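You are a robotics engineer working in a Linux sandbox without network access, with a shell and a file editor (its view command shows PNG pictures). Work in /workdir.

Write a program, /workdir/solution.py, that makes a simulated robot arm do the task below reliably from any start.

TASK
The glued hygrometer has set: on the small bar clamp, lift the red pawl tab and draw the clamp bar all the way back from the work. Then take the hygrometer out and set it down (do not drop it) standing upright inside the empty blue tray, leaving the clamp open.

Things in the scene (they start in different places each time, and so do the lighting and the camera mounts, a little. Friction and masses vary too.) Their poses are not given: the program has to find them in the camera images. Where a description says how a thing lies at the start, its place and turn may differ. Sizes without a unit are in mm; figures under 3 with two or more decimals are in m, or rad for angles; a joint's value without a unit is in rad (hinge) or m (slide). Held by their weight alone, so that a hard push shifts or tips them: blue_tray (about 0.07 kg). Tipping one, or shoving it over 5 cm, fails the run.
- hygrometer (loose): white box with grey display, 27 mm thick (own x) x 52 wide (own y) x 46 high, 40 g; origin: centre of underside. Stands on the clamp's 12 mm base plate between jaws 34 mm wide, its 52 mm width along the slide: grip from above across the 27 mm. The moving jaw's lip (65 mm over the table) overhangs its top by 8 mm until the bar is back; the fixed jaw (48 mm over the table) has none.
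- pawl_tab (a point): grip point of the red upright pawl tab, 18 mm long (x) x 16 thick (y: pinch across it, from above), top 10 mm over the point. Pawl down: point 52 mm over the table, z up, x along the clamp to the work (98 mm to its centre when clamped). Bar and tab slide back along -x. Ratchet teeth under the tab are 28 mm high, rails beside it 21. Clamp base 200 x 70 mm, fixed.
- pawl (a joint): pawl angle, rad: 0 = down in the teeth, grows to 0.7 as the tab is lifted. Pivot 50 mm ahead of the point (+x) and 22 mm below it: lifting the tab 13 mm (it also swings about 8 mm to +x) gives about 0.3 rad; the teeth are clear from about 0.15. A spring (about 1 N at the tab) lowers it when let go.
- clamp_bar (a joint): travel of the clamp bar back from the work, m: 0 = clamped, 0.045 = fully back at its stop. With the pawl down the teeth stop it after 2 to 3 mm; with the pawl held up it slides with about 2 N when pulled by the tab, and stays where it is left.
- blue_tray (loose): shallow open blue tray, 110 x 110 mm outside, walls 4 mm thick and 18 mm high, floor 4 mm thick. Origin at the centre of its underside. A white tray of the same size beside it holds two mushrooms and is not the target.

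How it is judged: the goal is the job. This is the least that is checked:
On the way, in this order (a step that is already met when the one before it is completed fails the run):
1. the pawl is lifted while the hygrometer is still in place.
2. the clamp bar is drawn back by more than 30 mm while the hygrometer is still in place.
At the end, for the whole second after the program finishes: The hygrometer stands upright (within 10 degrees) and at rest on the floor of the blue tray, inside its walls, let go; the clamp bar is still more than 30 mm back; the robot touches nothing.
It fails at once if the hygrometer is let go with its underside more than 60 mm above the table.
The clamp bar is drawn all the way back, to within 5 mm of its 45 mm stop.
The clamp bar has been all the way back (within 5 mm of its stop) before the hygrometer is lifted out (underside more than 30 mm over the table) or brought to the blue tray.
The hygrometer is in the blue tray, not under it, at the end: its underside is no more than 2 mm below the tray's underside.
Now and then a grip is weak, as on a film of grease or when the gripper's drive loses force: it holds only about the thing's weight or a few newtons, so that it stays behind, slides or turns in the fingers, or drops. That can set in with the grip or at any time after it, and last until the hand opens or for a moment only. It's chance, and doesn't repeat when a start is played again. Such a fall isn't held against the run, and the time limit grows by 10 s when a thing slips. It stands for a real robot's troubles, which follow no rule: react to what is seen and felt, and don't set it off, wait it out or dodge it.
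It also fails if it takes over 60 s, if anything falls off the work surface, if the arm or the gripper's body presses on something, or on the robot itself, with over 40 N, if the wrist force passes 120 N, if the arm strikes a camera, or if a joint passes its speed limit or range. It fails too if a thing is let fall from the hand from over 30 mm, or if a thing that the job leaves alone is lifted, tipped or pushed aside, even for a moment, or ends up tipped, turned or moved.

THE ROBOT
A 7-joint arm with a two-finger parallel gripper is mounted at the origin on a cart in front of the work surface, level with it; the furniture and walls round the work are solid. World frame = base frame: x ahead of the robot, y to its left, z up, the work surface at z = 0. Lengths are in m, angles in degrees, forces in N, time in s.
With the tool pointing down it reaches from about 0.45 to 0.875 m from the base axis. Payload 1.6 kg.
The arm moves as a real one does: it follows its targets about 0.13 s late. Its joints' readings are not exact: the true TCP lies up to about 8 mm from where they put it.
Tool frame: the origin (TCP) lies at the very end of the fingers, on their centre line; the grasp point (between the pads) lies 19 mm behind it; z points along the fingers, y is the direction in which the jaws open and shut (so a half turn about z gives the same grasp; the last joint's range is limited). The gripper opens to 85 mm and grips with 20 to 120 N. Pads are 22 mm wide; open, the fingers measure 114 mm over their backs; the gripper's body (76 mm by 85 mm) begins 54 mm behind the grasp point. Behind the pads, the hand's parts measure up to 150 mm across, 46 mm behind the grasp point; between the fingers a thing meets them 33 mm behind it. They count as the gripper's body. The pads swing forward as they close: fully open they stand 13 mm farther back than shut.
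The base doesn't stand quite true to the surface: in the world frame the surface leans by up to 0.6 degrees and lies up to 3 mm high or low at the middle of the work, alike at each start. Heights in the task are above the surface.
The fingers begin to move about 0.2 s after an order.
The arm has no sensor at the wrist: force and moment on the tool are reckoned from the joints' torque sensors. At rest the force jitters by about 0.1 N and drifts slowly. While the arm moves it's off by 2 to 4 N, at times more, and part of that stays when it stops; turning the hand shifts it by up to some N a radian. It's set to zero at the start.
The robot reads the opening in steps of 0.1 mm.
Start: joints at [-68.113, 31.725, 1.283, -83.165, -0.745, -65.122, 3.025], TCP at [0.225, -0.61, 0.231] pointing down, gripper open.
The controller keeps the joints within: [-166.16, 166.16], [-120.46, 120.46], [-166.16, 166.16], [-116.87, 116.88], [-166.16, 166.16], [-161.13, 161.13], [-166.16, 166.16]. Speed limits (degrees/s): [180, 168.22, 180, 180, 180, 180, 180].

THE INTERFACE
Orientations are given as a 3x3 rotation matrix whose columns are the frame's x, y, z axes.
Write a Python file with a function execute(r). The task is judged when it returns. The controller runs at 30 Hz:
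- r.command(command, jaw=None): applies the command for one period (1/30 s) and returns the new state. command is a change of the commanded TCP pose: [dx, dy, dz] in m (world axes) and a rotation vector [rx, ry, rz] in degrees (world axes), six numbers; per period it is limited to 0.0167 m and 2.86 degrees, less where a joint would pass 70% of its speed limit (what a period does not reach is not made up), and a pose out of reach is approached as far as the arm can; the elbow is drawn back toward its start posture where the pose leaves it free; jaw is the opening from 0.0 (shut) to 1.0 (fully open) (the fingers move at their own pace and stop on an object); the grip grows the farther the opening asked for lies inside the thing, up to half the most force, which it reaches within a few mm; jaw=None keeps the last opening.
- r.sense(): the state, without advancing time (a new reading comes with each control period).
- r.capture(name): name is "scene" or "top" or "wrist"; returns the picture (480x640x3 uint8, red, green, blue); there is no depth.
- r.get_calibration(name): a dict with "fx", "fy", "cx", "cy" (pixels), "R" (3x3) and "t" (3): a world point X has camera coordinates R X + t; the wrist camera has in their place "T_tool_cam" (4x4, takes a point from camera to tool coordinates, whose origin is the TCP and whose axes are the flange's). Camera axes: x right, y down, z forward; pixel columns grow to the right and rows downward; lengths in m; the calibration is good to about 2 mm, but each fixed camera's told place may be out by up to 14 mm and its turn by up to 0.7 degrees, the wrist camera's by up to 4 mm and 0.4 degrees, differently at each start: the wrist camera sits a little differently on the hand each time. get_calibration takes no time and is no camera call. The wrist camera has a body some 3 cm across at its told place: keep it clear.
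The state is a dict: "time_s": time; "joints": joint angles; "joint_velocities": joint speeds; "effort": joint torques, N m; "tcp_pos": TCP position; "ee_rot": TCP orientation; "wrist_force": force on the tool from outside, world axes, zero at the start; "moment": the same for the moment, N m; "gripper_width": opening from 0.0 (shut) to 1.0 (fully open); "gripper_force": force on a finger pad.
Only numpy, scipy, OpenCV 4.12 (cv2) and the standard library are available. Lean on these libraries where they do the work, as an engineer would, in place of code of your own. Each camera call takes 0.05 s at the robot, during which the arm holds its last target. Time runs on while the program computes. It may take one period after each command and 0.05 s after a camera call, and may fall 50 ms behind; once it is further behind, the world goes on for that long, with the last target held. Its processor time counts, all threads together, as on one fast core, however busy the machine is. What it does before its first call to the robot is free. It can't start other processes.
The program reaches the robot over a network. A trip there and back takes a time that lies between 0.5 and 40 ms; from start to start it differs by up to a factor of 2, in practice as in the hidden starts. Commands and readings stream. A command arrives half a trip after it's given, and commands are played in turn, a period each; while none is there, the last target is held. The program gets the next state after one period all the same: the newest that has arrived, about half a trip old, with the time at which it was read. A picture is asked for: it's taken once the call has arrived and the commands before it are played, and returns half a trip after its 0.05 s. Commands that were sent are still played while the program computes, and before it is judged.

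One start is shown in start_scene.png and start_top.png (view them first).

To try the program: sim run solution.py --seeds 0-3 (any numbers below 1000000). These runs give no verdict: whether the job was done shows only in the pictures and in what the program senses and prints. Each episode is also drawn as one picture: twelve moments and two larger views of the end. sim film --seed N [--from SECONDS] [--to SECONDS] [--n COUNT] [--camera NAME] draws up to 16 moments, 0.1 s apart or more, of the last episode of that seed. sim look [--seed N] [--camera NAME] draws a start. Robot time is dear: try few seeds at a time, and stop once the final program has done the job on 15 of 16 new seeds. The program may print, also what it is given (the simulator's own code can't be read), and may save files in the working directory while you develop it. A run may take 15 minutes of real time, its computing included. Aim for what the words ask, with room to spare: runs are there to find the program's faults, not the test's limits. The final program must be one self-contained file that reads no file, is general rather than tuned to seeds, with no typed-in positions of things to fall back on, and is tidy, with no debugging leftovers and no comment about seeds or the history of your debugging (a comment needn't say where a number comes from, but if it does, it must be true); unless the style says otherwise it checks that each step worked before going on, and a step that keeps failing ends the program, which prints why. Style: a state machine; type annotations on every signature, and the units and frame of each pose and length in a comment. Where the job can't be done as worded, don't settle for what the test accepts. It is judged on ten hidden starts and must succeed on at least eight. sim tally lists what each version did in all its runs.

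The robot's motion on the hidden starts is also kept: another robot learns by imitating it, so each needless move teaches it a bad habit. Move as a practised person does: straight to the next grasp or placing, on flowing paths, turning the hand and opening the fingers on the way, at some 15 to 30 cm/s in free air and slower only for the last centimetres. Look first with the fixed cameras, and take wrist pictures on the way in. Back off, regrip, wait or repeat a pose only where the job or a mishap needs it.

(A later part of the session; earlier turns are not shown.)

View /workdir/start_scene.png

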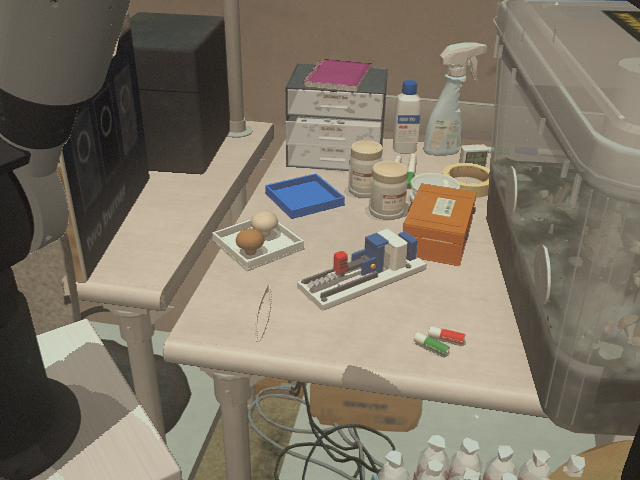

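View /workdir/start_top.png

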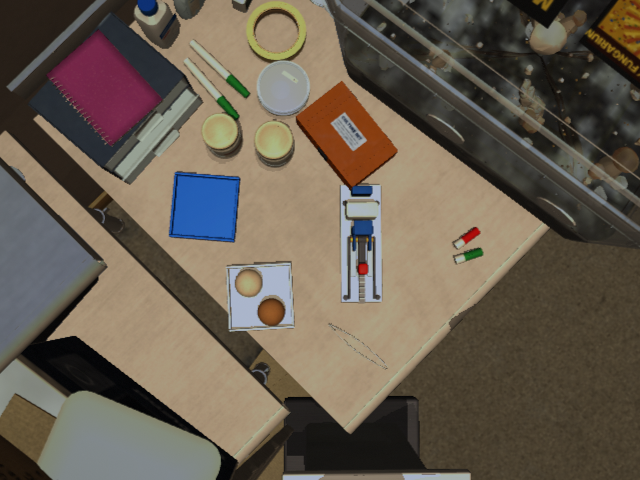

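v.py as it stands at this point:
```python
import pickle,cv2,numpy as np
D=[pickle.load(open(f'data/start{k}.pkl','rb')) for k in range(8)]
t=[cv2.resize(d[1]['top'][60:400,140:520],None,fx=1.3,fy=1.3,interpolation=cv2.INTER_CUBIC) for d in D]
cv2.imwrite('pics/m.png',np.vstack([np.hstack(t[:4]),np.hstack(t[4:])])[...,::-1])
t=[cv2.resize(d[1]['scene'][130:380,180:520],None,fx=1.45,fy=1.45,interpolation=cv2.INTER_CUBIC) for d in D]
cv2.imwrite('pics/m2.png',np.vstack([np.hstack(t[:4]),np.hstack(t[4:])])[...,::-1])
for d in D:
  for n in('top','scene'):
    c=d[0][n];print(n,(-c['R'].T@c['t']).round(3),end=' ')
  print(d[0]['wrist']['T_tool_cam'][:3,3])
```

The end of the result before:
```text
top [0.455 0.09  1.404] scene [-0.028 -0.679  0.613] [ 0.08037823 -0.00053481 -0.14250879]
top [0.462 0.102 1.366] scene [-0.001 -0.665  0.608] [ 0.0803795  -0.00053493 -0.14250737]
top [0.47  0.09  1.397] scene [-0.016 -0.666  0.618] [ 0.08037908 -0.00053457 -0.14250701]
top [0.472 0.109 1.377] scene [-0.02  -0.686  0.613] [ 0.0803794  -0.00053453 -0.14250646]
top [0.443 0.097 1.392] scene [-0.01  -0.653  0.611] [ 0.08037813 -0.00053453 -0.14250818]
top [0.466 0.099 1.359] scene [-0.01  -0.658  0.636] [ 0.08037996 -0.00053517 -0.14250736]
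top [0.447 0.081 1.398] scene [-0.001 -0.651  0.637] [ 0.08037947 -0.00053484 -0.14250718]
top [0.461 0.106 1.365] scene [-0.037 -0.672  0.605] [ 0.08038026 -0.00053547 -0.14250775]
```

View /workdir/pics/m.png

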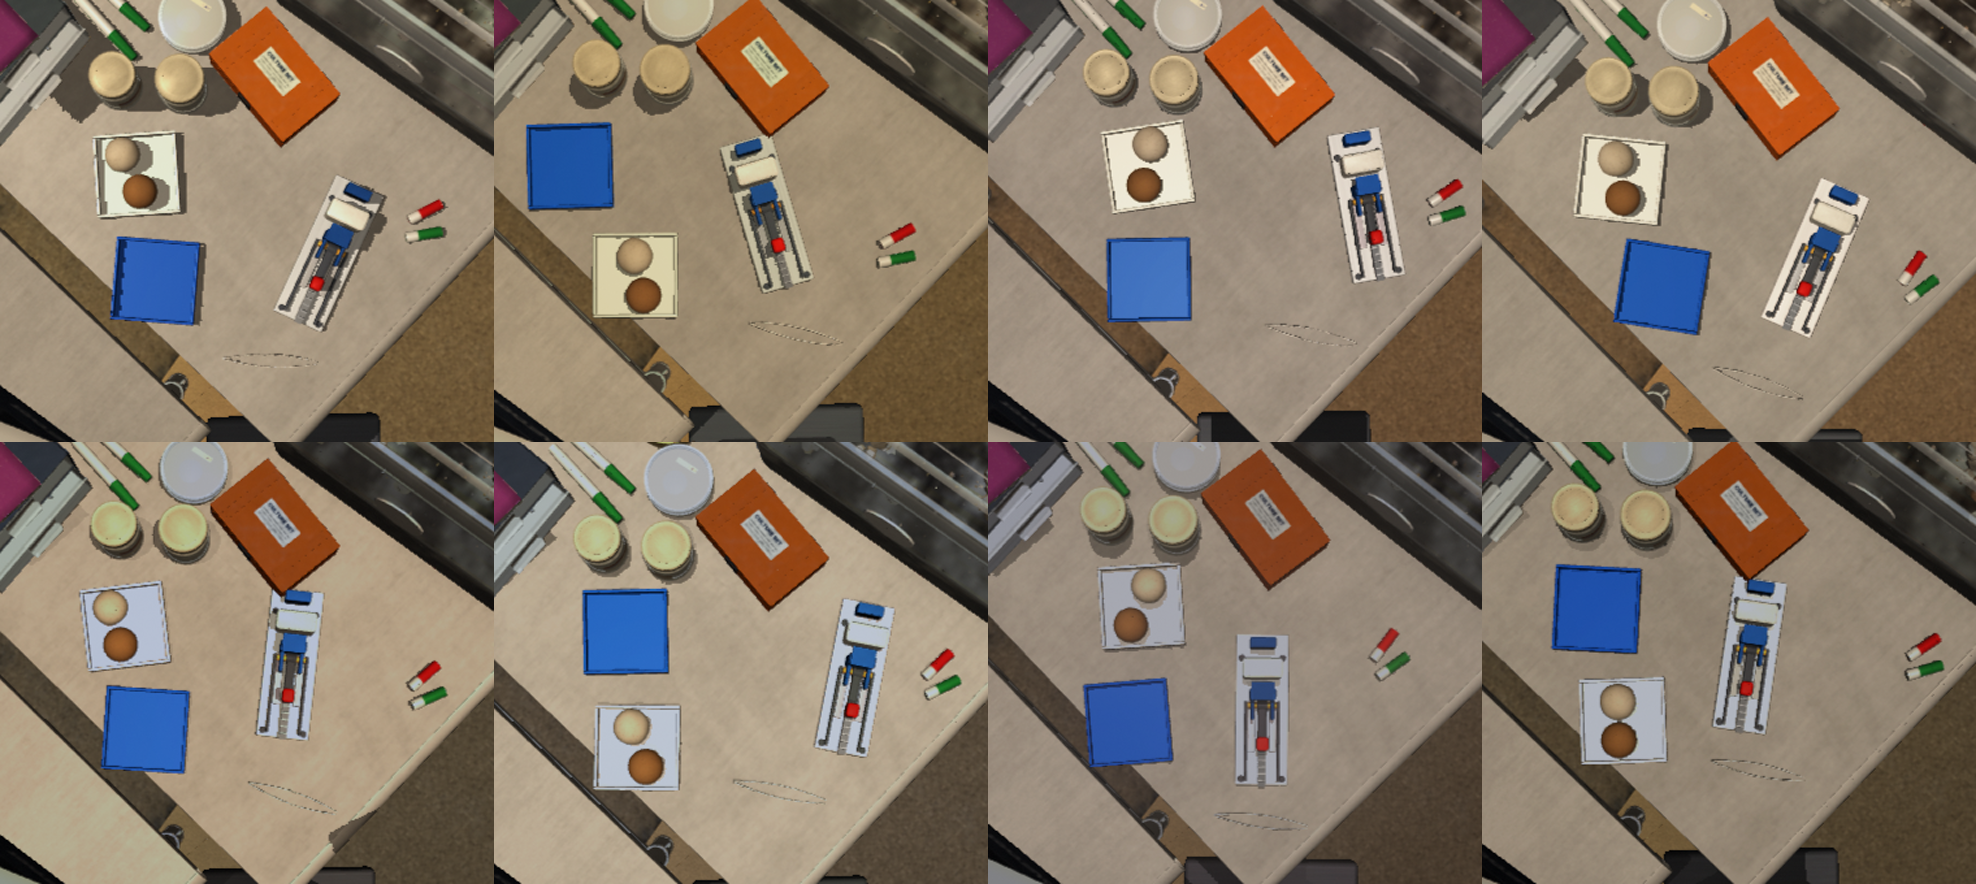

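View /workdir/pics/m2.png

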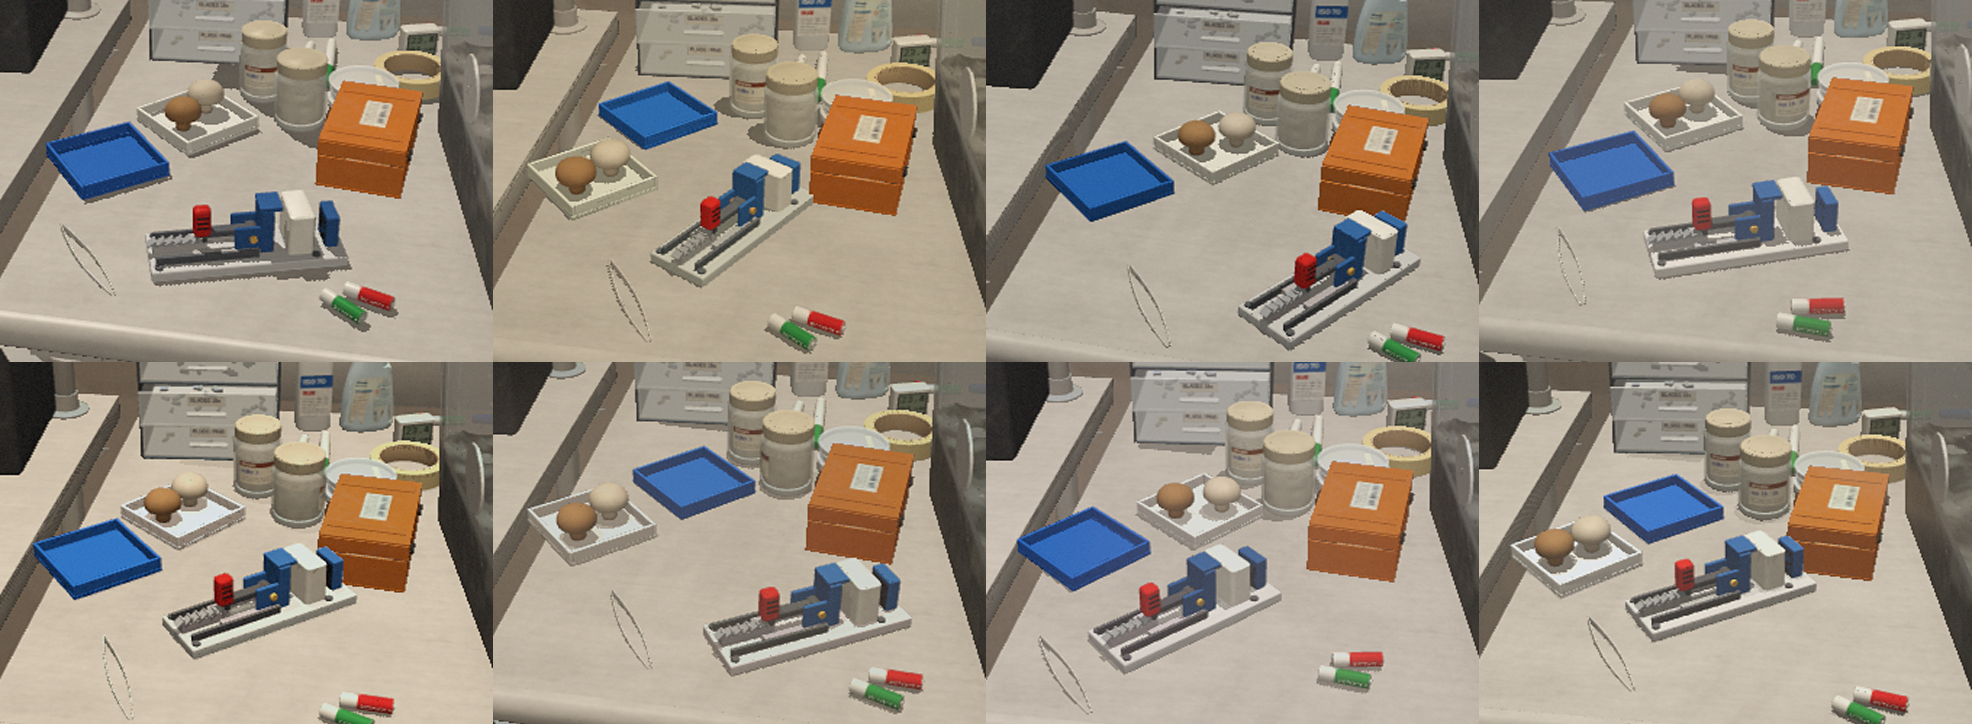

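```bash
cd /workdir; cat > v.py <<'E'
import pickle,cv2,numpy as np
D=[pickle.load(open(f'data/start{k}.pkl','rb')) for k in range(8)]
def ortho(im,c,z,cx,cy,w=0.14,h=0.07,res=0.0003):
    xs=np.arange(cx-w,cx+w,res); ys=np.arange(cy+h,cy-h,-res)
    X,Y=np.meshgrid(xs,ys);P=np.stack([X,Y,X*0+z],-1)@c['R'].T+c['t']
    return cv2.remap(im,(P[...,0]/P[...,2]*c['fx']+c['cx']).astype('f4'),(P[...,1]/P[...,2]*c['fy']+c['cy']).astype('f4'),cv2.INTER_CUBIC)
a=ortho(D[6][1]['top'],D[6][0]['top'],.055,.48,.09,.15,.1)
b=cv2.resize(D[0][1]['scene'][240:340,270:440],None,fx=6,fy=6,interpolation=cv2.INTER_CUBIC)
c=cv2.resize(D[6][1]['top'][190:350,300:400],None,fx=6,fy=6,interpolation=cv2.INTER_CUBIC)
o=np.zeros((1300,1700,3),'u1');o[:a.shape[0],:a.shape[1]]=a;o[680:680+b.shape[0],:b.shape[1]]=b;o[:c.shape[0],1050:1050+c.shape[1]]=c
cv2.imwrite('pics/m.png',o[...,::-1])
E
python3 v.py
```

View /workdir/pics/m.png

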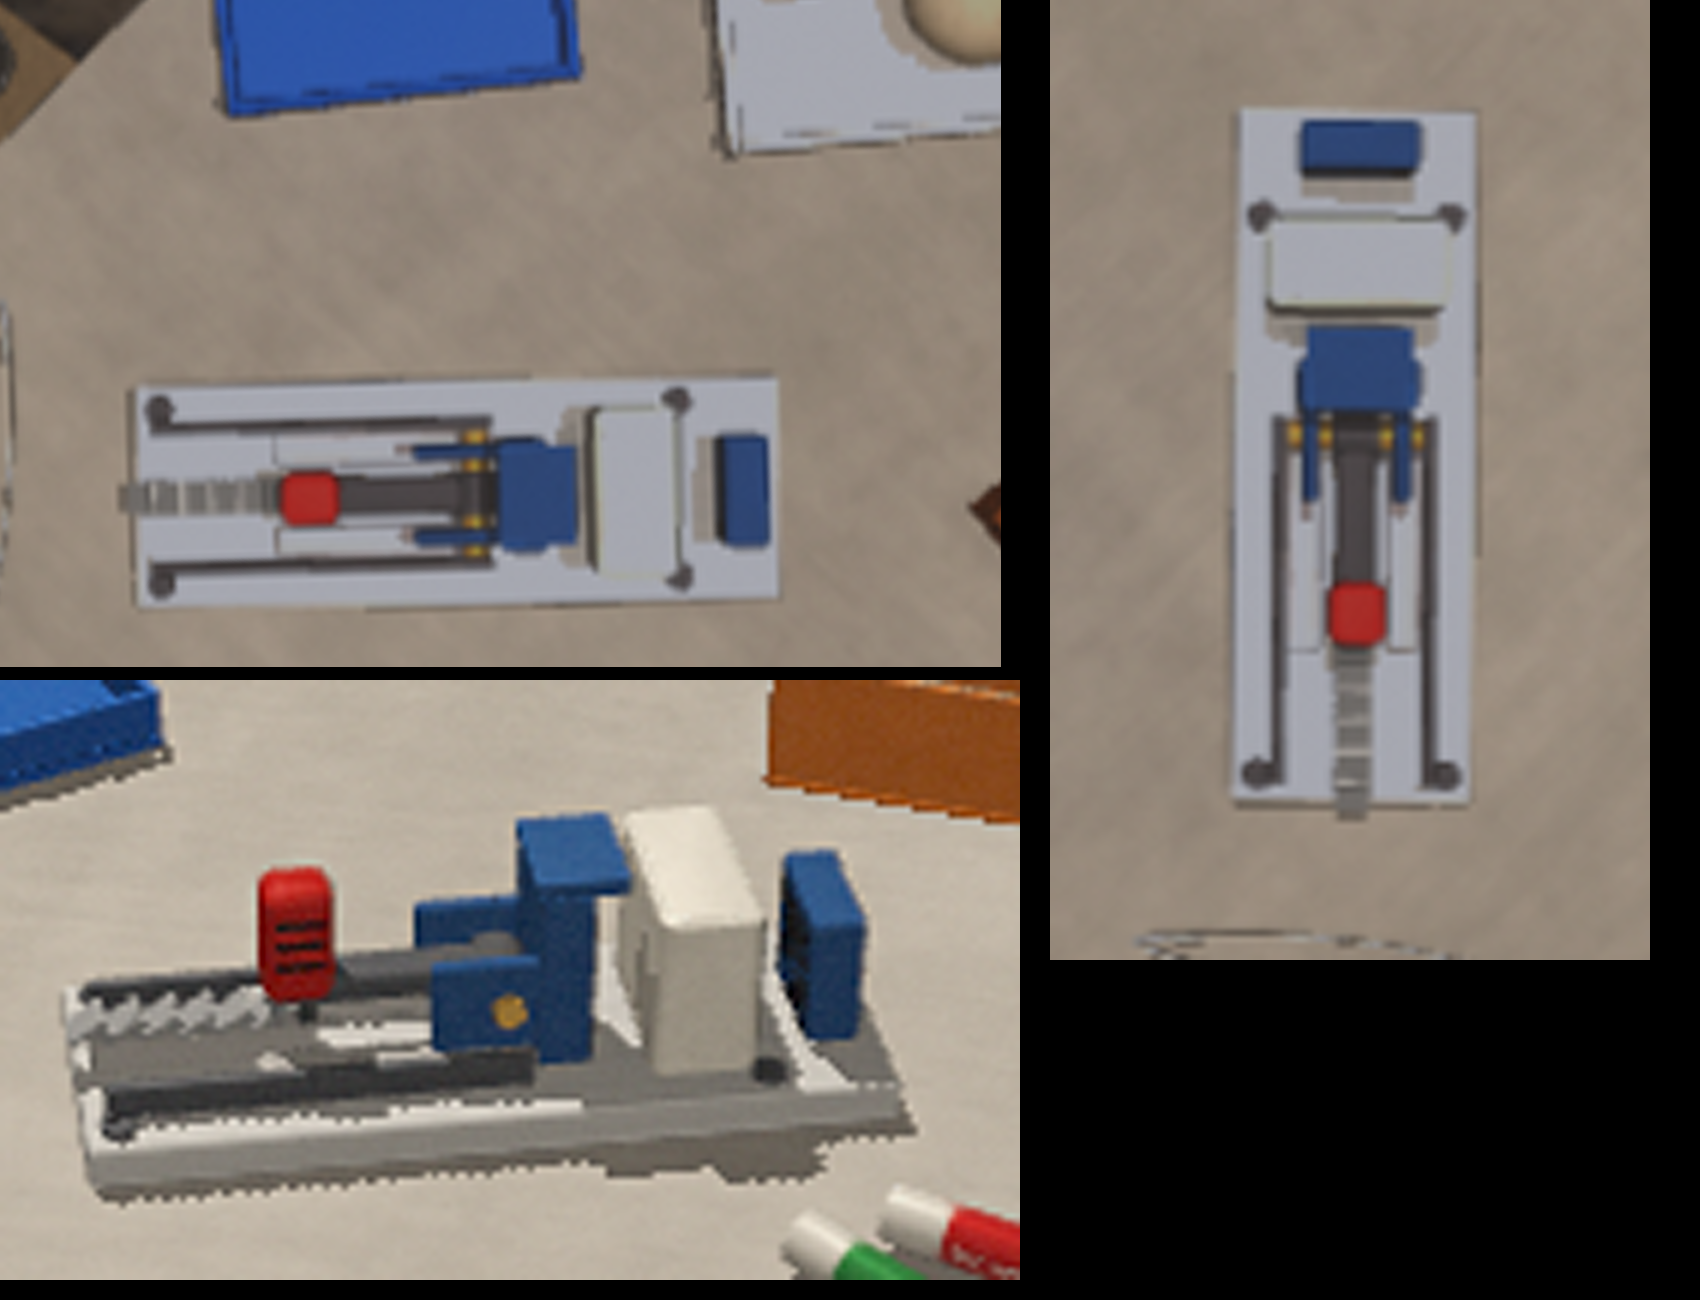

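```bash
cd /workdir; cat > v.py <<'E'
import pickle,cv2,numpy as np
D=[pickle.load(open(f'data/start{k}.pkl','rb')) for k in range(8)]
def bp(c,u,v,z):
    o=-c['R'].T@c['t'];d=c['R'].T@np.array([(u-c['cx'])/c['fx'],(v-c['cy'])/c['fy'],1]);return o+d*(z-o[2])/d[2]
for d in D:
    h=cv2.cvtColor(d[1]['top'],cv2.COLOR_RGB2HSV)
    for nm,m,z in(('red',((h[...,0]<5)|(h[...,0]>174))&(h[...,1]>150)&(h[...,2]>70),.06),('blue',(abs(h[...,0].astype(int)-110)<12)&(h[...,1]>120)&(h[...,2]>40),.02)):
        n,l,st,ce=cv2.connectedComponentsWithStats(m.astype('u1'))
        print(nm,[(int(st[i,4]),bp(d[0]['top'],*ce[i],z)[:2].round(3).tolist()) for i in range(1,n) if st[i,4]>40])
d=D[6]
o=[]
for n in('top','scene'):
  im=cv2.resize(d[1][n],None,fx=1.5,fy=1.5,interpolation=cv2.INTER_CUBIC);c=d[0][n]
  for x in np.arange(.2,1.01,.1):
    for y in np.arange(-.5,.61,.1):
      P=c['R']@[x,y,0]+c['t'];u=(int(1.5*(P[0]/P[2]*c['fx']+c['cx'])),int(1.5*(P[1]/P[2]*c['fy']+c['cy'])))
      cv2.circle(im,u,2,(255,255,0),-1);cv2.putText(im,f'{x*10:.0f},{y*10:.0f}',u,0,.35,(0,255,255))
  o.append(im)
cv2.imwrite('pics/m.png',np.hstack(o)[...,::-1])
E
python3 v.py
```

View /workdir/pics/m.png

```text
red [(145, [0.546, -0.145]), (97, [0.455, 0.005])]
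blue [(44, [0.951, 0.393]), (157, [0.574, -0.056]), (354, [0.512, -0.026]), (4060, [0.465, 0.217])]
red [(148, [0.49, -0.106]), (100, [0.478, 0.051])]
blue [(4229, [0.586, 0.317]), (157, [0.606, 0.085]), (353, [0.539, 0.066])]
red [(144, [0.565, -0.193]), (94, [0.505, -0.097])]
blue [(174, [0.637, -0.078]), (364, [0.568, -0.092]), (4092, [0.454, 0.199])]
red [(149, [0.497, -0.131]), (105, [0.465, 0.01])]
blue [(81, [0.945, 0.381]), (190, [0.586, -0.045]), (382, [0.523, -0.018]), (4212, [0.468, 0.193])]
red [(144, [0.519, -0.145]), (87, [0.493, 0.037])]
blue [(140, [0.941, 0.38]), (152, [0.625, 0.018]), (347, [0.557, 0.027]), (4046, [0.454, 0.224])]
red [(147, [0.54, -0.166]), (94, [0.482, -0.052])]
blue [(298, [0.935, 0.385]), (4162, [0.595, 0.232]), (162, [0.611, -0.085]), (379, [0.543, -0.07])]
red [(129, [0.561, -0.117]), (87, [0.423, 0.04])]
blue [(144, [0.556, 0.043]), (4052, [0.445, 0.218]), (241, [0.492, 0.041])]
red [(148, [0.547, -0.185]), (100, [0.493, 0.046])]
blue [(4251, [0.599, 0.236]), (163, [0.626, 0.024]), (358, [0.557, 0.034])]
```

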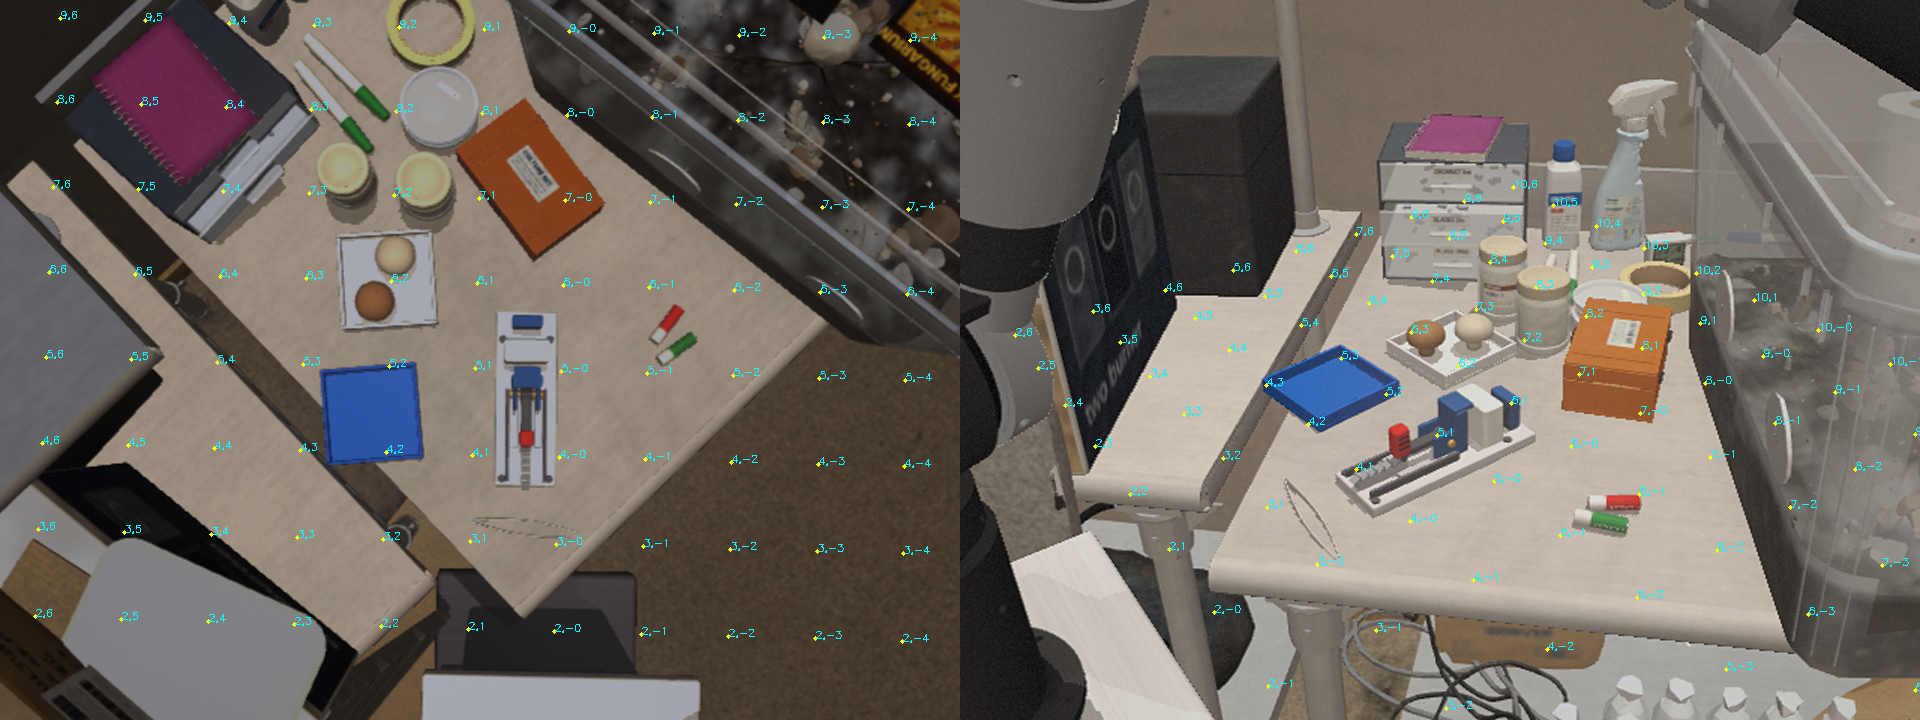

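```bash
cd /workdir; cat > survey.py <<'E'
import numpy as np, cv2, pickle
from scipy.spatial.transform import Rotation as Ro
def pose(yaw,tilt):
    return Ro.from_euler('z',yaw,degrees=True)*Ro.from_euler('y',tilt,degrees=True)*Ro.from_euler('x',180,degrees=True)
def execute(r):
    log=[];pics=[]
    s=r.sense();P=s['tcp_pos'].copy();R=Ro.from_matrix(s['ee_rot'])
    cal={n:r.get_calibration(n) for n in ("scene","top","wrist")}
    def go(p,q,T,jaw=None):
        nonlocal P,R
        p0=P.copy();R0=R;w=(q*R0.inv()).as_rotvec();n=int(T*30)
        for i in range(1,n+9):
            u=min(i/n,1);u=u*u*(3-2*u)
            pn=p0+(np.array(p)-p0)*u;Rn=Ro.from_rotvec(w*u)*R0
            s=r.command(np.r_[pn-P,(Rn*R.inv()).as_rotvec(degrees=True)],jaw);P,R=pn,Rn
            log.append((s,P.copy(),R.as_matrix()))
        pics.append((r.sense(),{n:r.capture(n) for n in cal}))
        print(s['tcp_pos'].round(4),P.round(4),s['joints'].round(1),s['wrist_force'].round(1))
    go([.29,-.36,.28],pose(-51,0),1.6)
    go([.42,-.12,.26],pose(-16,5),1.6)
    go([.47,.04,.20],pose(10,10),1.3)
    go([.445,.04,.13],pose(0,18),1.,.5)
    go([.43,.04,.085],pose(0,20),.8)
    go([.52,.04,.11],pose(0,5),1.,1.)
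    go([.47,.2,.14],pose(10,5),1.)
    pickle.dump((cal,log,pics),open('/workdir/data/survey.pkl','wb'))
E
sim run survey.py --seeds 6; cat > v.py <<'E'
import pickle,cv2,numpy as np
cal,log,pics=pickle.load(open('data/survey.pkl','rb'))
t=[p[1]['wrist'] for p in pics]+[pics[0][1]['scene'],pics[4][1]['scene']]
cv2.imwrite('pics/m.png',np.vstack([np.hstack(t[i:i+3]) for i in (0,3,6)])[...,::-1])
E
python3 v.py
```

View /workdir/pics/m.png

```text
seed 6: ran (12.69 s)
  peaks (forces smoothed over 0.04 s; joint_speed as a share of its limit): {'wrist_N': 0.79, 'joint_speed': 0.14}
  printed:
    [ 0.29   -0.3602  0.2801] [ 0.29 -0.36  0.28] [ -49.2   10.2    1.7 -107.8   -0.4  -62.     3.7] [-2.7 -0.2 -0.9]
    [ 0.4196 -0.1206  0.2601] [ 0.42 -0.12  0.26] [ -20.6   10.3    9.4 -110.8   -1.5  -64.     5.4] [-4.1 -0.1 -0.7]
    [0.4702 0.0394 0.2003] [0.47 0.04 0.2 ] [  -0.4   20.2   11.3 -107.5   -4.4  -62.7    2.9] [-3.9 -2.5  0.7]
    [0.4442 0.0399 0.1301] [0.445 0.04  0.13 ] [ 3.500e+00  2.880e+01  5.000e+00 -1.076e+02  1.000e-01 -6.160e+01
      8.100e+00] [-5.4 -0.8  1.4]
    [0.4298 0.0399 0.0852] [0.43  0.04  0.085] [   5.2   33.1    2.7 -109.4    1.4  -57.4    6.8] [-4.8 -0.8  0.9]
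    [0.5198 0.0396 0.1101] [0.52 0.04 0.11] [   7.1   30.7    0.  -105.9    0.7  -48.4    6.5] [-4.6 -0.9  0.1]
    [0.4701 0.2    0.1404] [0.47 0.2  0.14] [  23.7   26.9    2.2 -106.7    0.4  -51.2   15.4] [-3.8 -1.9  0.6]
seed 6 drawn, picture: /workdir/pics/film_9_6.png
1 run
```

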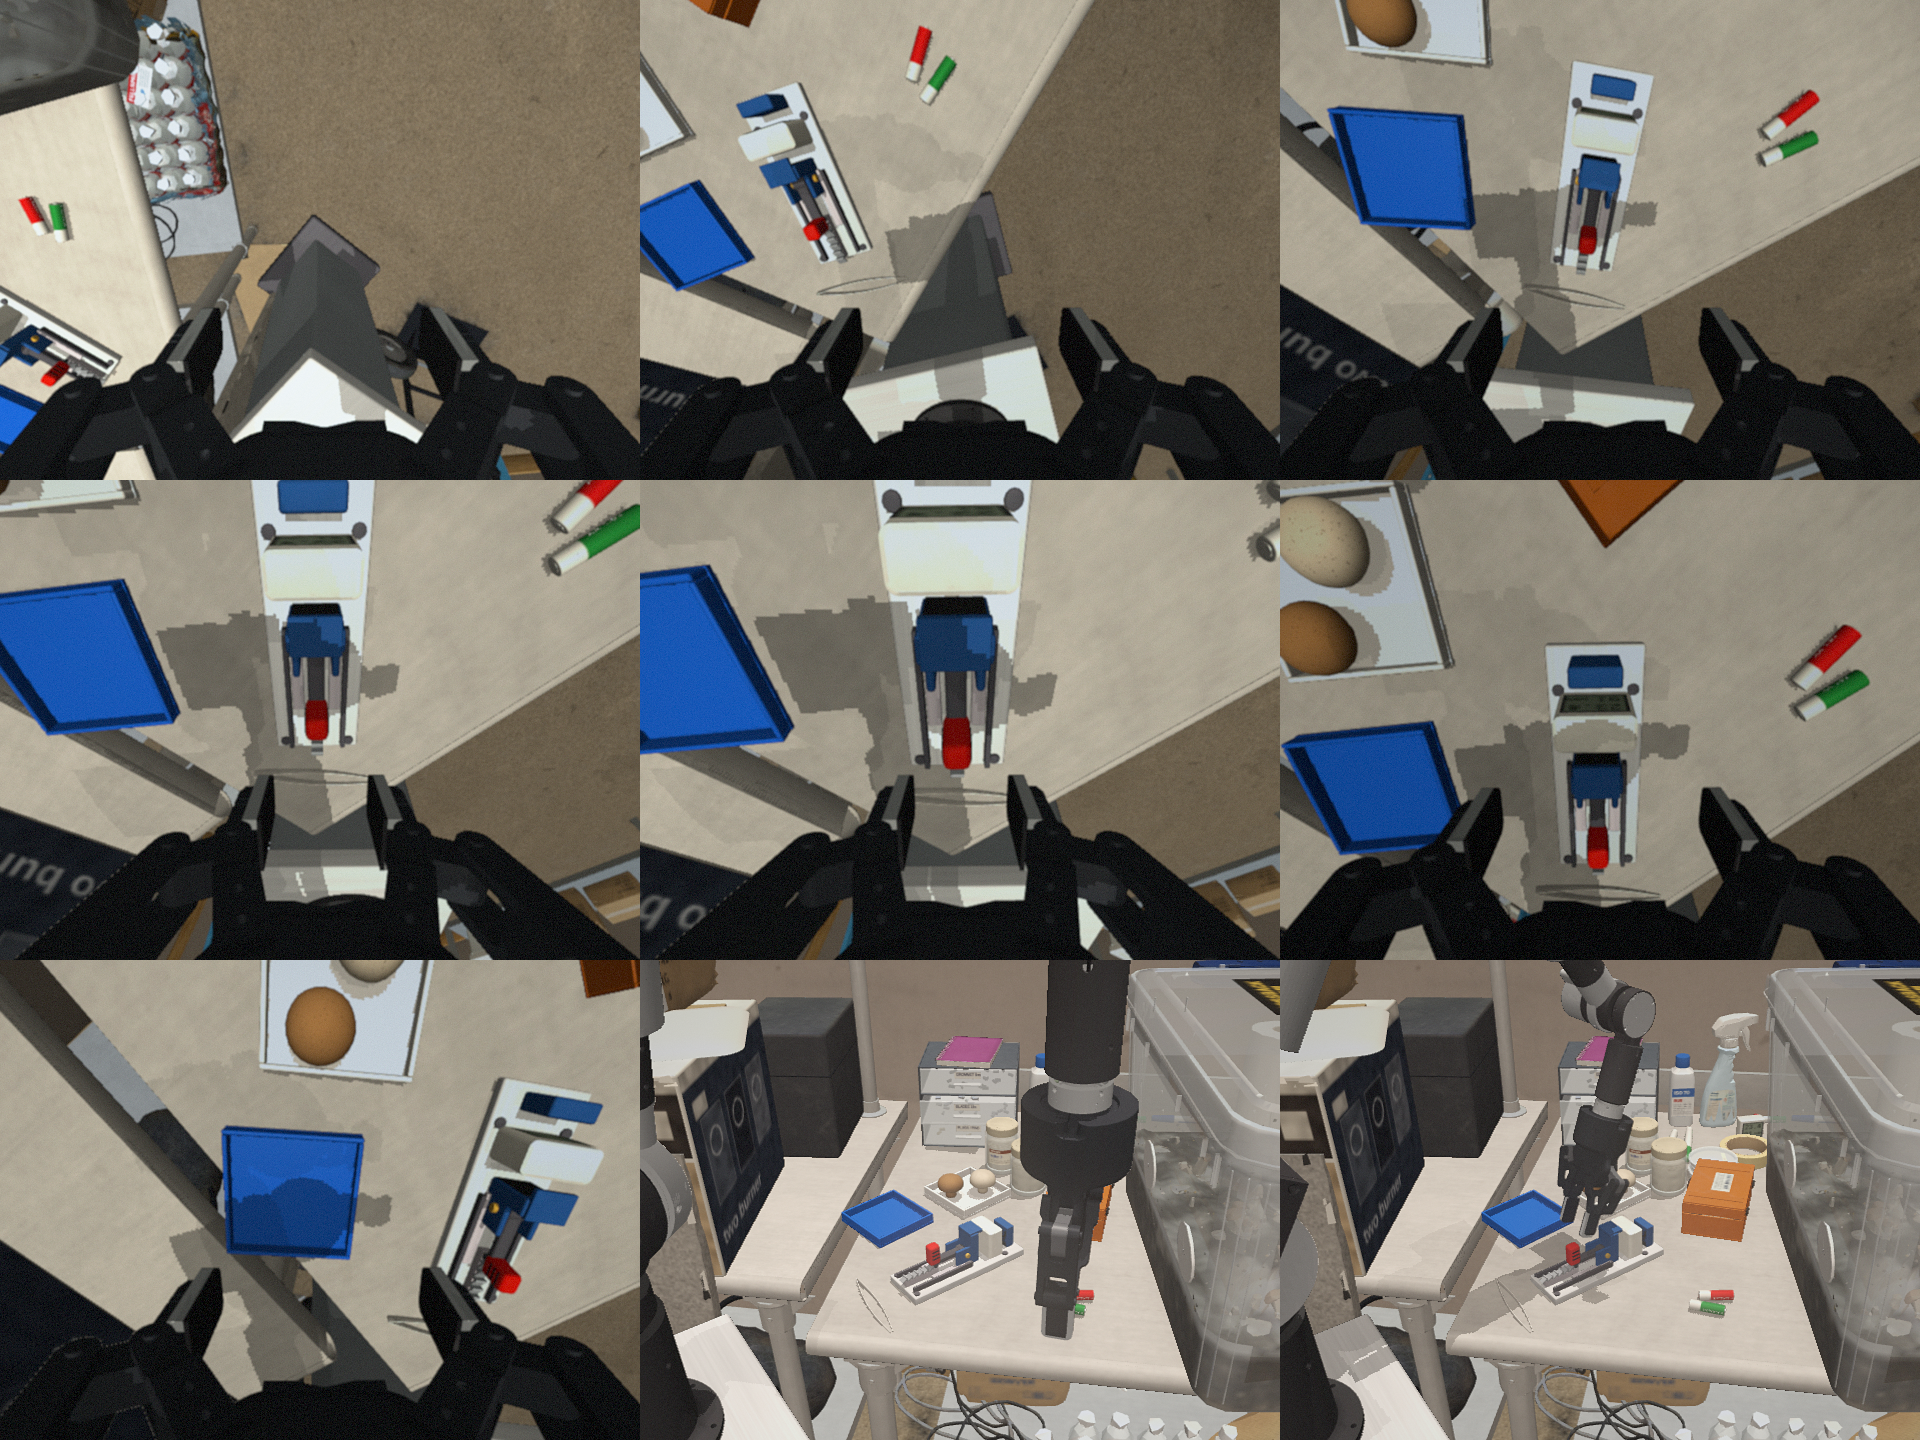

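```bash
cd /workdir; cat > kin.py <<'E'
import pickle,numpy as np
from scipy.optimize import least_squares
from scipy.spatial.transform import Rotation as Ro
cal,log,pics=pickle.load(open('data/survey.pkl','rb'))
Q=np.radians([l[0]['joints'] for l in log]);P=np.array([l[0]['tcp_pos'] for l in log]);Rs=np.array([l[0]['ee_rot'] for l in log])
def fk(q,p):
    R=np.eye(3);x=np.zeros(3)
    offs=[[0,0,p[0]],[0,0,0],[p[4],p[7],p[1]],[0,0,0],[p[5],p[8],p[2]],[0,0,0],[p[6],0,p[3]]]
    for a,s,qq,o in zip('zyzyzyz',[1,1,1,-1,1,-1,1],q,offs):
        R=R@Ro.from_euler(a,s*qq).as_matrix();x=x+R@np.array(o)
    return x,R
print(fk(Q[200],np.zeros(9))[1].round(3),Rs[200].round(3))
f=least_squares(lambda p:np.concatenate([fk(q,np.r_[p,0,0,0,0,0])[0]-x for q,x in zip(Q[::5],P[::5])]),[.3,.45,.45,.3]);print(f.x,abs(f.fun).max())
f=least_squares(lambda p:np.concatenate([fk(q,p)[0]-x for q,x in zip(Q[::5],P[::5])]),[.3,.45,.45,.3,0,0,0,0,0]);print(f.x,abs(f.fun).max())
C=np.array([l[1] for l in log])
for i in range(0,60,3):print(round(log[i][0]['time_s'],3),(C[i]-C[0]).round(4),(P[i]-C[0]).round(4),log[i][0]['wrist_force'].round(1))
for k in range(2,8):print(k,np.abs(C[:-k]-P[k:]).max(0))
print([round(l[0]['gripper_width'],2) for l in log[155:190]])
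E
python3 kin.py
cat > v.py <<'E'
import pickle,cv2,numpy as np
cal,log,pics=pickle.load(open('data/survey.pkl','rb'))
a=[cv2.resize(pics[i][1]['wrist'][y:y+320,x:x+160],None,fx=4,fy=4,interpolation=cv2.INTER_CUBIC) for i,x,y in((3,235,0),(5,235,110),(2,240,0))]
cv2.imwrite('pics/m.png',np.hstack(a)[...,::-1])
E
python3 v.py
```

View /workdir/pics/m.png

```text
[[-0.951  0.    -0.309]
 [ 0.     1.    -0.   ]
 [ 0.309 -0.    -0.951]] [[ 0.951  0.    -0.309]
 [ 0.    -1.    -0.   ]
 [-0.309 -0.    -0.951]]
[0.24648552 0.50442329 0.42196468 0.2662205 ] 0.030274321866679554
[ 0.27403372  0.49241403  0.42210328  0.26778687  0.00531289  0.01541571
 -0.00857679  0.0520664  -0.0794621 ] 0.007118277200523826
0.033 [0. 0. 0.] [-0.0001 -0.0003 -0.0001] [ 0. -0. -0.]
0.133 [0.0012 0.0046 0.0009] [-0.0001 -0.0003  0.0002] [ 0.1 -1.   0.2]
0.233 [0.0036 0.0141 0.0027] [0.0003 0.0024 0.0007] [-0.7 -0.8  0.2]
0.333 [0.0072 0.0277 0.0054] [0.0022 0.0107 0.0017] [-0.7 -0.9 -0.6]
0.433 [0.0116 0.0447 0.0087] [0.0057 0.0232 0.0044] [ 0.2 -0.3 -0.5]
0.533 [0.0167 0.0644 0.0126] [0.0102 0.0391 0.0079] [-0.7 -0.3  0.5]
0.633 [0.0223 0.0861 0.0168] [0.0151 0.0577 0.0118] [-2.  -0.4  1. ]
0.733 [0.0283 0.109  0.0213] [0.0204 0.0785 0.0161] [-0.8  0.4  1. ]
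0.833 [0.0343 0.1323 0.0258] [0.0257 0.1007 0.0207] [-0.2  0.3  1.1]
0.933 [0.0403 0.1555 0.0304] [0.0313 0.1237 0.0254] [-2.5 -0.3  0.2]
1.033 [0.046  0.1776 0.0347] [0.0374 0.1469 0.03  ] [-2.1  0.6 -0.4]
1.133 [0.0514 0.1981 0.0387] [0.0433 0.1693 0.0345] [-2.2  1.1  1. ]
1.233 [0.056  0.2161 0.0422] [0.0488 0.1903 0.0387] [-1.6 -0.1 -0.1]
1.333 [0.0599 0.2309 0.0451] [0.0541 0.2091 0.0422] [-0.8 -0.   1.4]
1.433 [0.0627 0.2418 0.0472] [0.0587 0.2249 0.0449] [-2.  -0.  -0.2]
1.533 [0.0643 0.2481 0.0484] [0.0619 0.2373 0.047 ] [-1.9  0.5  0.1]
1.633 [0.0647 0.2494 0.0487] [0.0642 0.2454 0.0483] [-1.2 -0.4 -1. ]
1.733 [0.0647 0.2494 0.0487] [0.0655 0.2487 0.0488] [-1.7  0.  -0.5]
1.833 [0.0647 0.2494 0.0487] [0.0649 0.2491 0.0488] [-3.1  0.1 -0.8]
2.108 [0.0653 0.2506 0.0486] [0.0642 0.2497 0.0483] [-2.3  0.4 -0.7]
2 [0.00890202 0.01641391 0.00689594]
3 [0.0044937  0.00866882 0.00343993]
4 [0.00123359 0.001484   0.00129988]
5 [0.00456482 0.00825209 0.00366598]
6 [0.00899131 0.01620141 0.00716079]
7 [0.01340646 0.02411845 0.01062449]
[1.0, 1.0, 1.0, 1.0, 1.0, 1.0, 1.0, 1.0, 1.0, 1.0, 0.97, 0.92, 0.87, 0.82, 0.76, 0.71, 0.65, 0.59, 0.53, 0.5, 0.5, 0.5, 0.5, 0.5, 0.5, 0.5, 0.5, 0.5, 0.5, 0.5, 0.5, 0.5, 0.5, 0.5, 0.5]
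```

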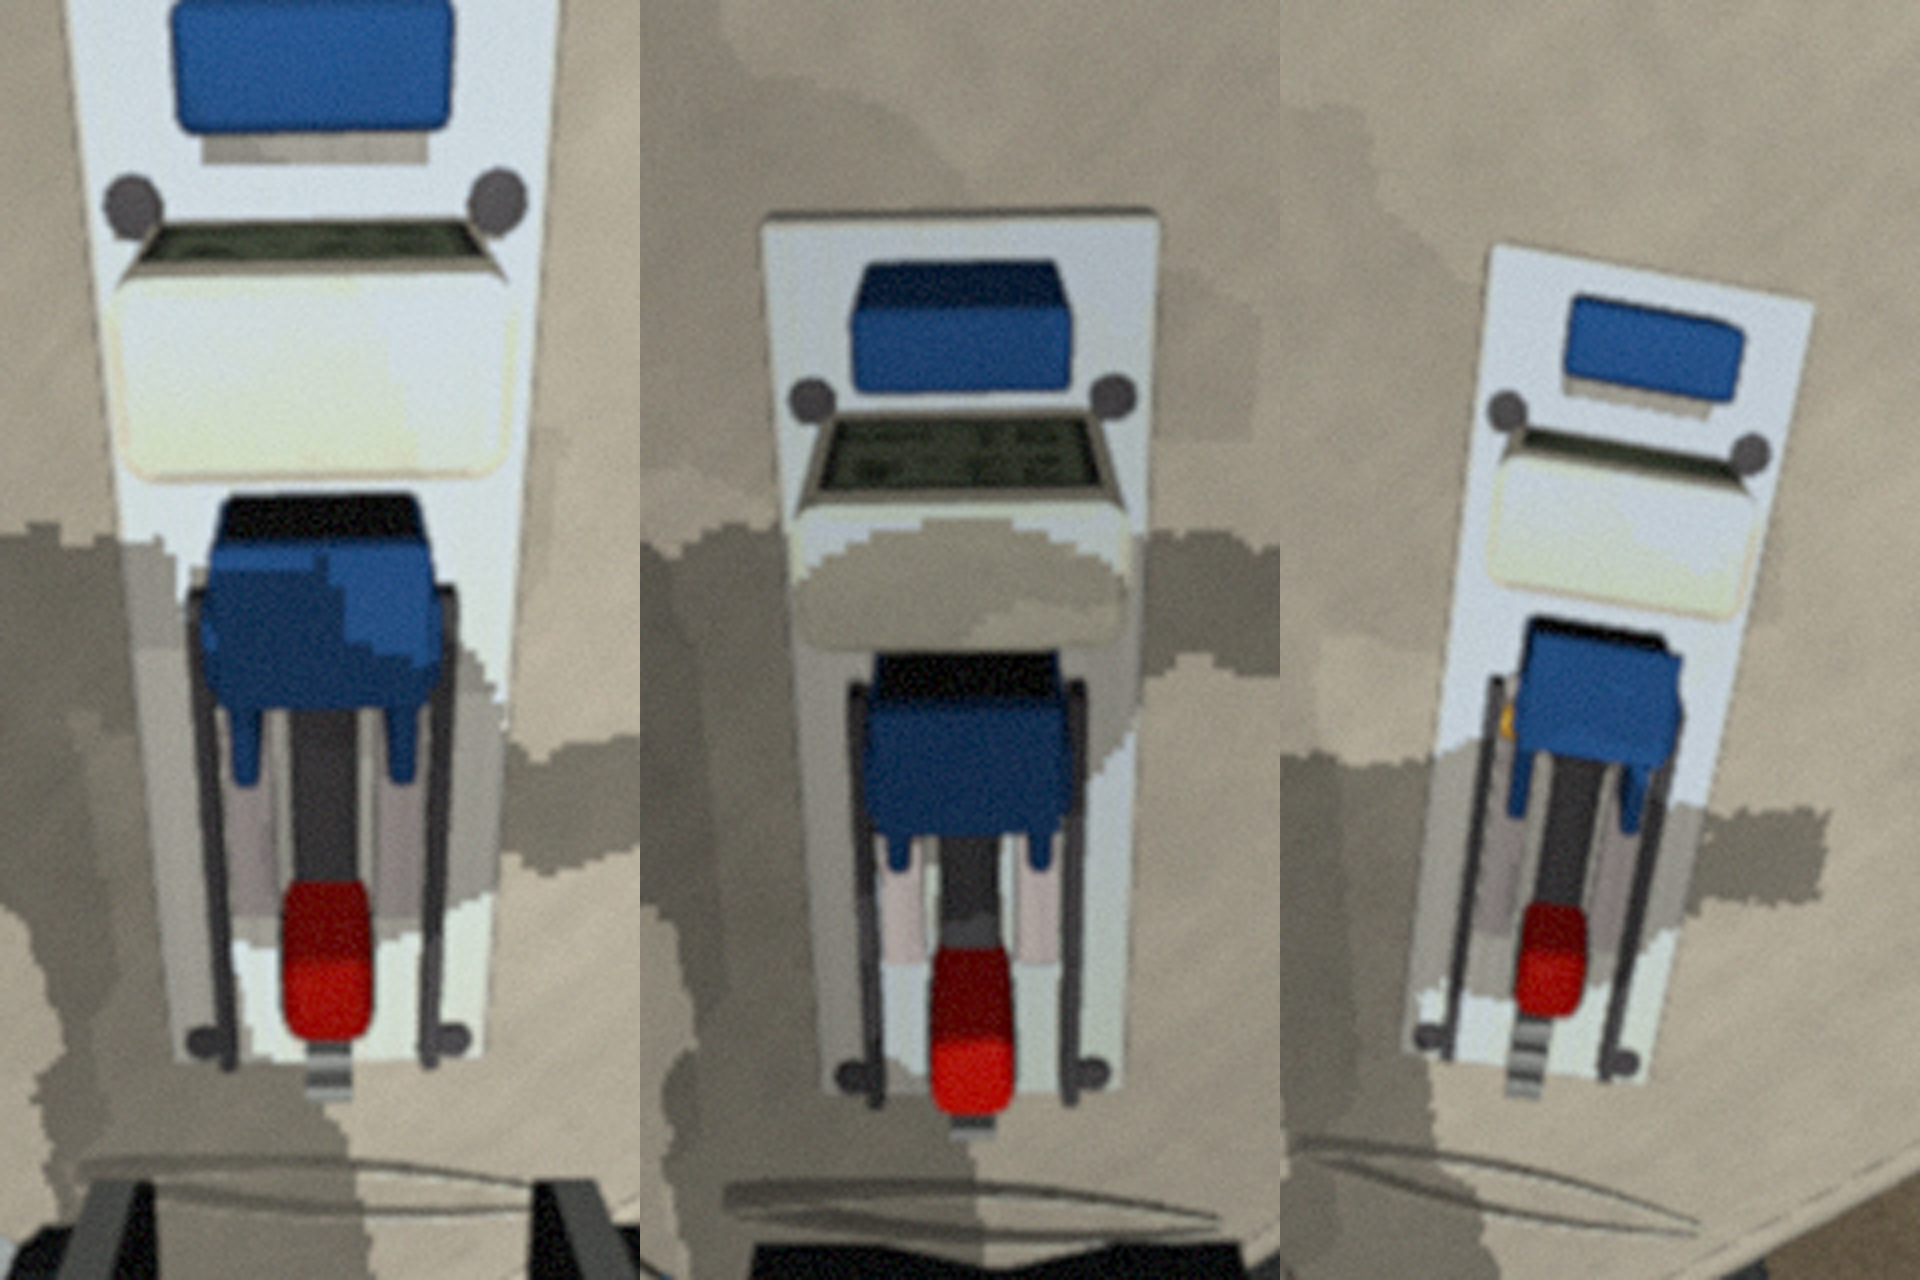

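```bash
cd /workdir; cat > v.py <<'E'
import pickle,cv2,numpy as np
D=[pickle.load(open(f'data/start{k}.pkl','rb')) for k in range(8)]
c=D[0][0]['wrist'];T=np.linalg.inv(c['T_tool_cam'])
rows=[]
for d in D:
    im=cv2.resize(d[1]['wrist'][285:385,140:500],None,fx=2.6,fy=2.6,interpolation=cv2.INTER_CUBIC)
    for x in(-.011,.011):
      for y in(-.0425,.0425):
        P=T@[x,y,-.013,1];u=P[0]/P[2]*c['fx']+c['cx'];v=P[1]/P[2]*c['fy']+c['cy']
        cv2.circle(im,(int((u-139.5)*2.6),int((v-284.5)*2.6)),2,(255,0,0),-1)
    rows.append(im)
cv2.imwrite('pics/m.png',np.vstack([np.hstack(rows[i:i+2]) for i in range(0,8,2)])[...,::-1])
E
python3 v.py
sed -i 's/\[0,0,0\],\[p\[6\],0,p\[3\]\]/[0,0,0],[p[6],p[9],p[3]]/; s/np.zeros(9)/np.zeros(10)/; s/np.r_\[p,0,0,0,0,0\]/np.r_[p,0,0,0,0,0,0]/; s/.3,0,0,0,0,0\]/.3,0,0,0,0,0,0]/' kin.py; python3 kin.py | sed -n 6,9p
```

View /workdir/pics/m.png

```text
[0.24648552 0.50442329 0.42196468 0.2662205 ] 0.030274321866679554
[ 0.27527647  0.49314823  0.42439129  0.26505391  0.00513723  0.01956517
 -0.00764634  0.05325752 -0.09293572  0.01225578] 0.007367068350931372
0.033 [0. 0. 0.] [-0.0001 -0.0003 -0.0001] [ 0. -0. -0.]
```

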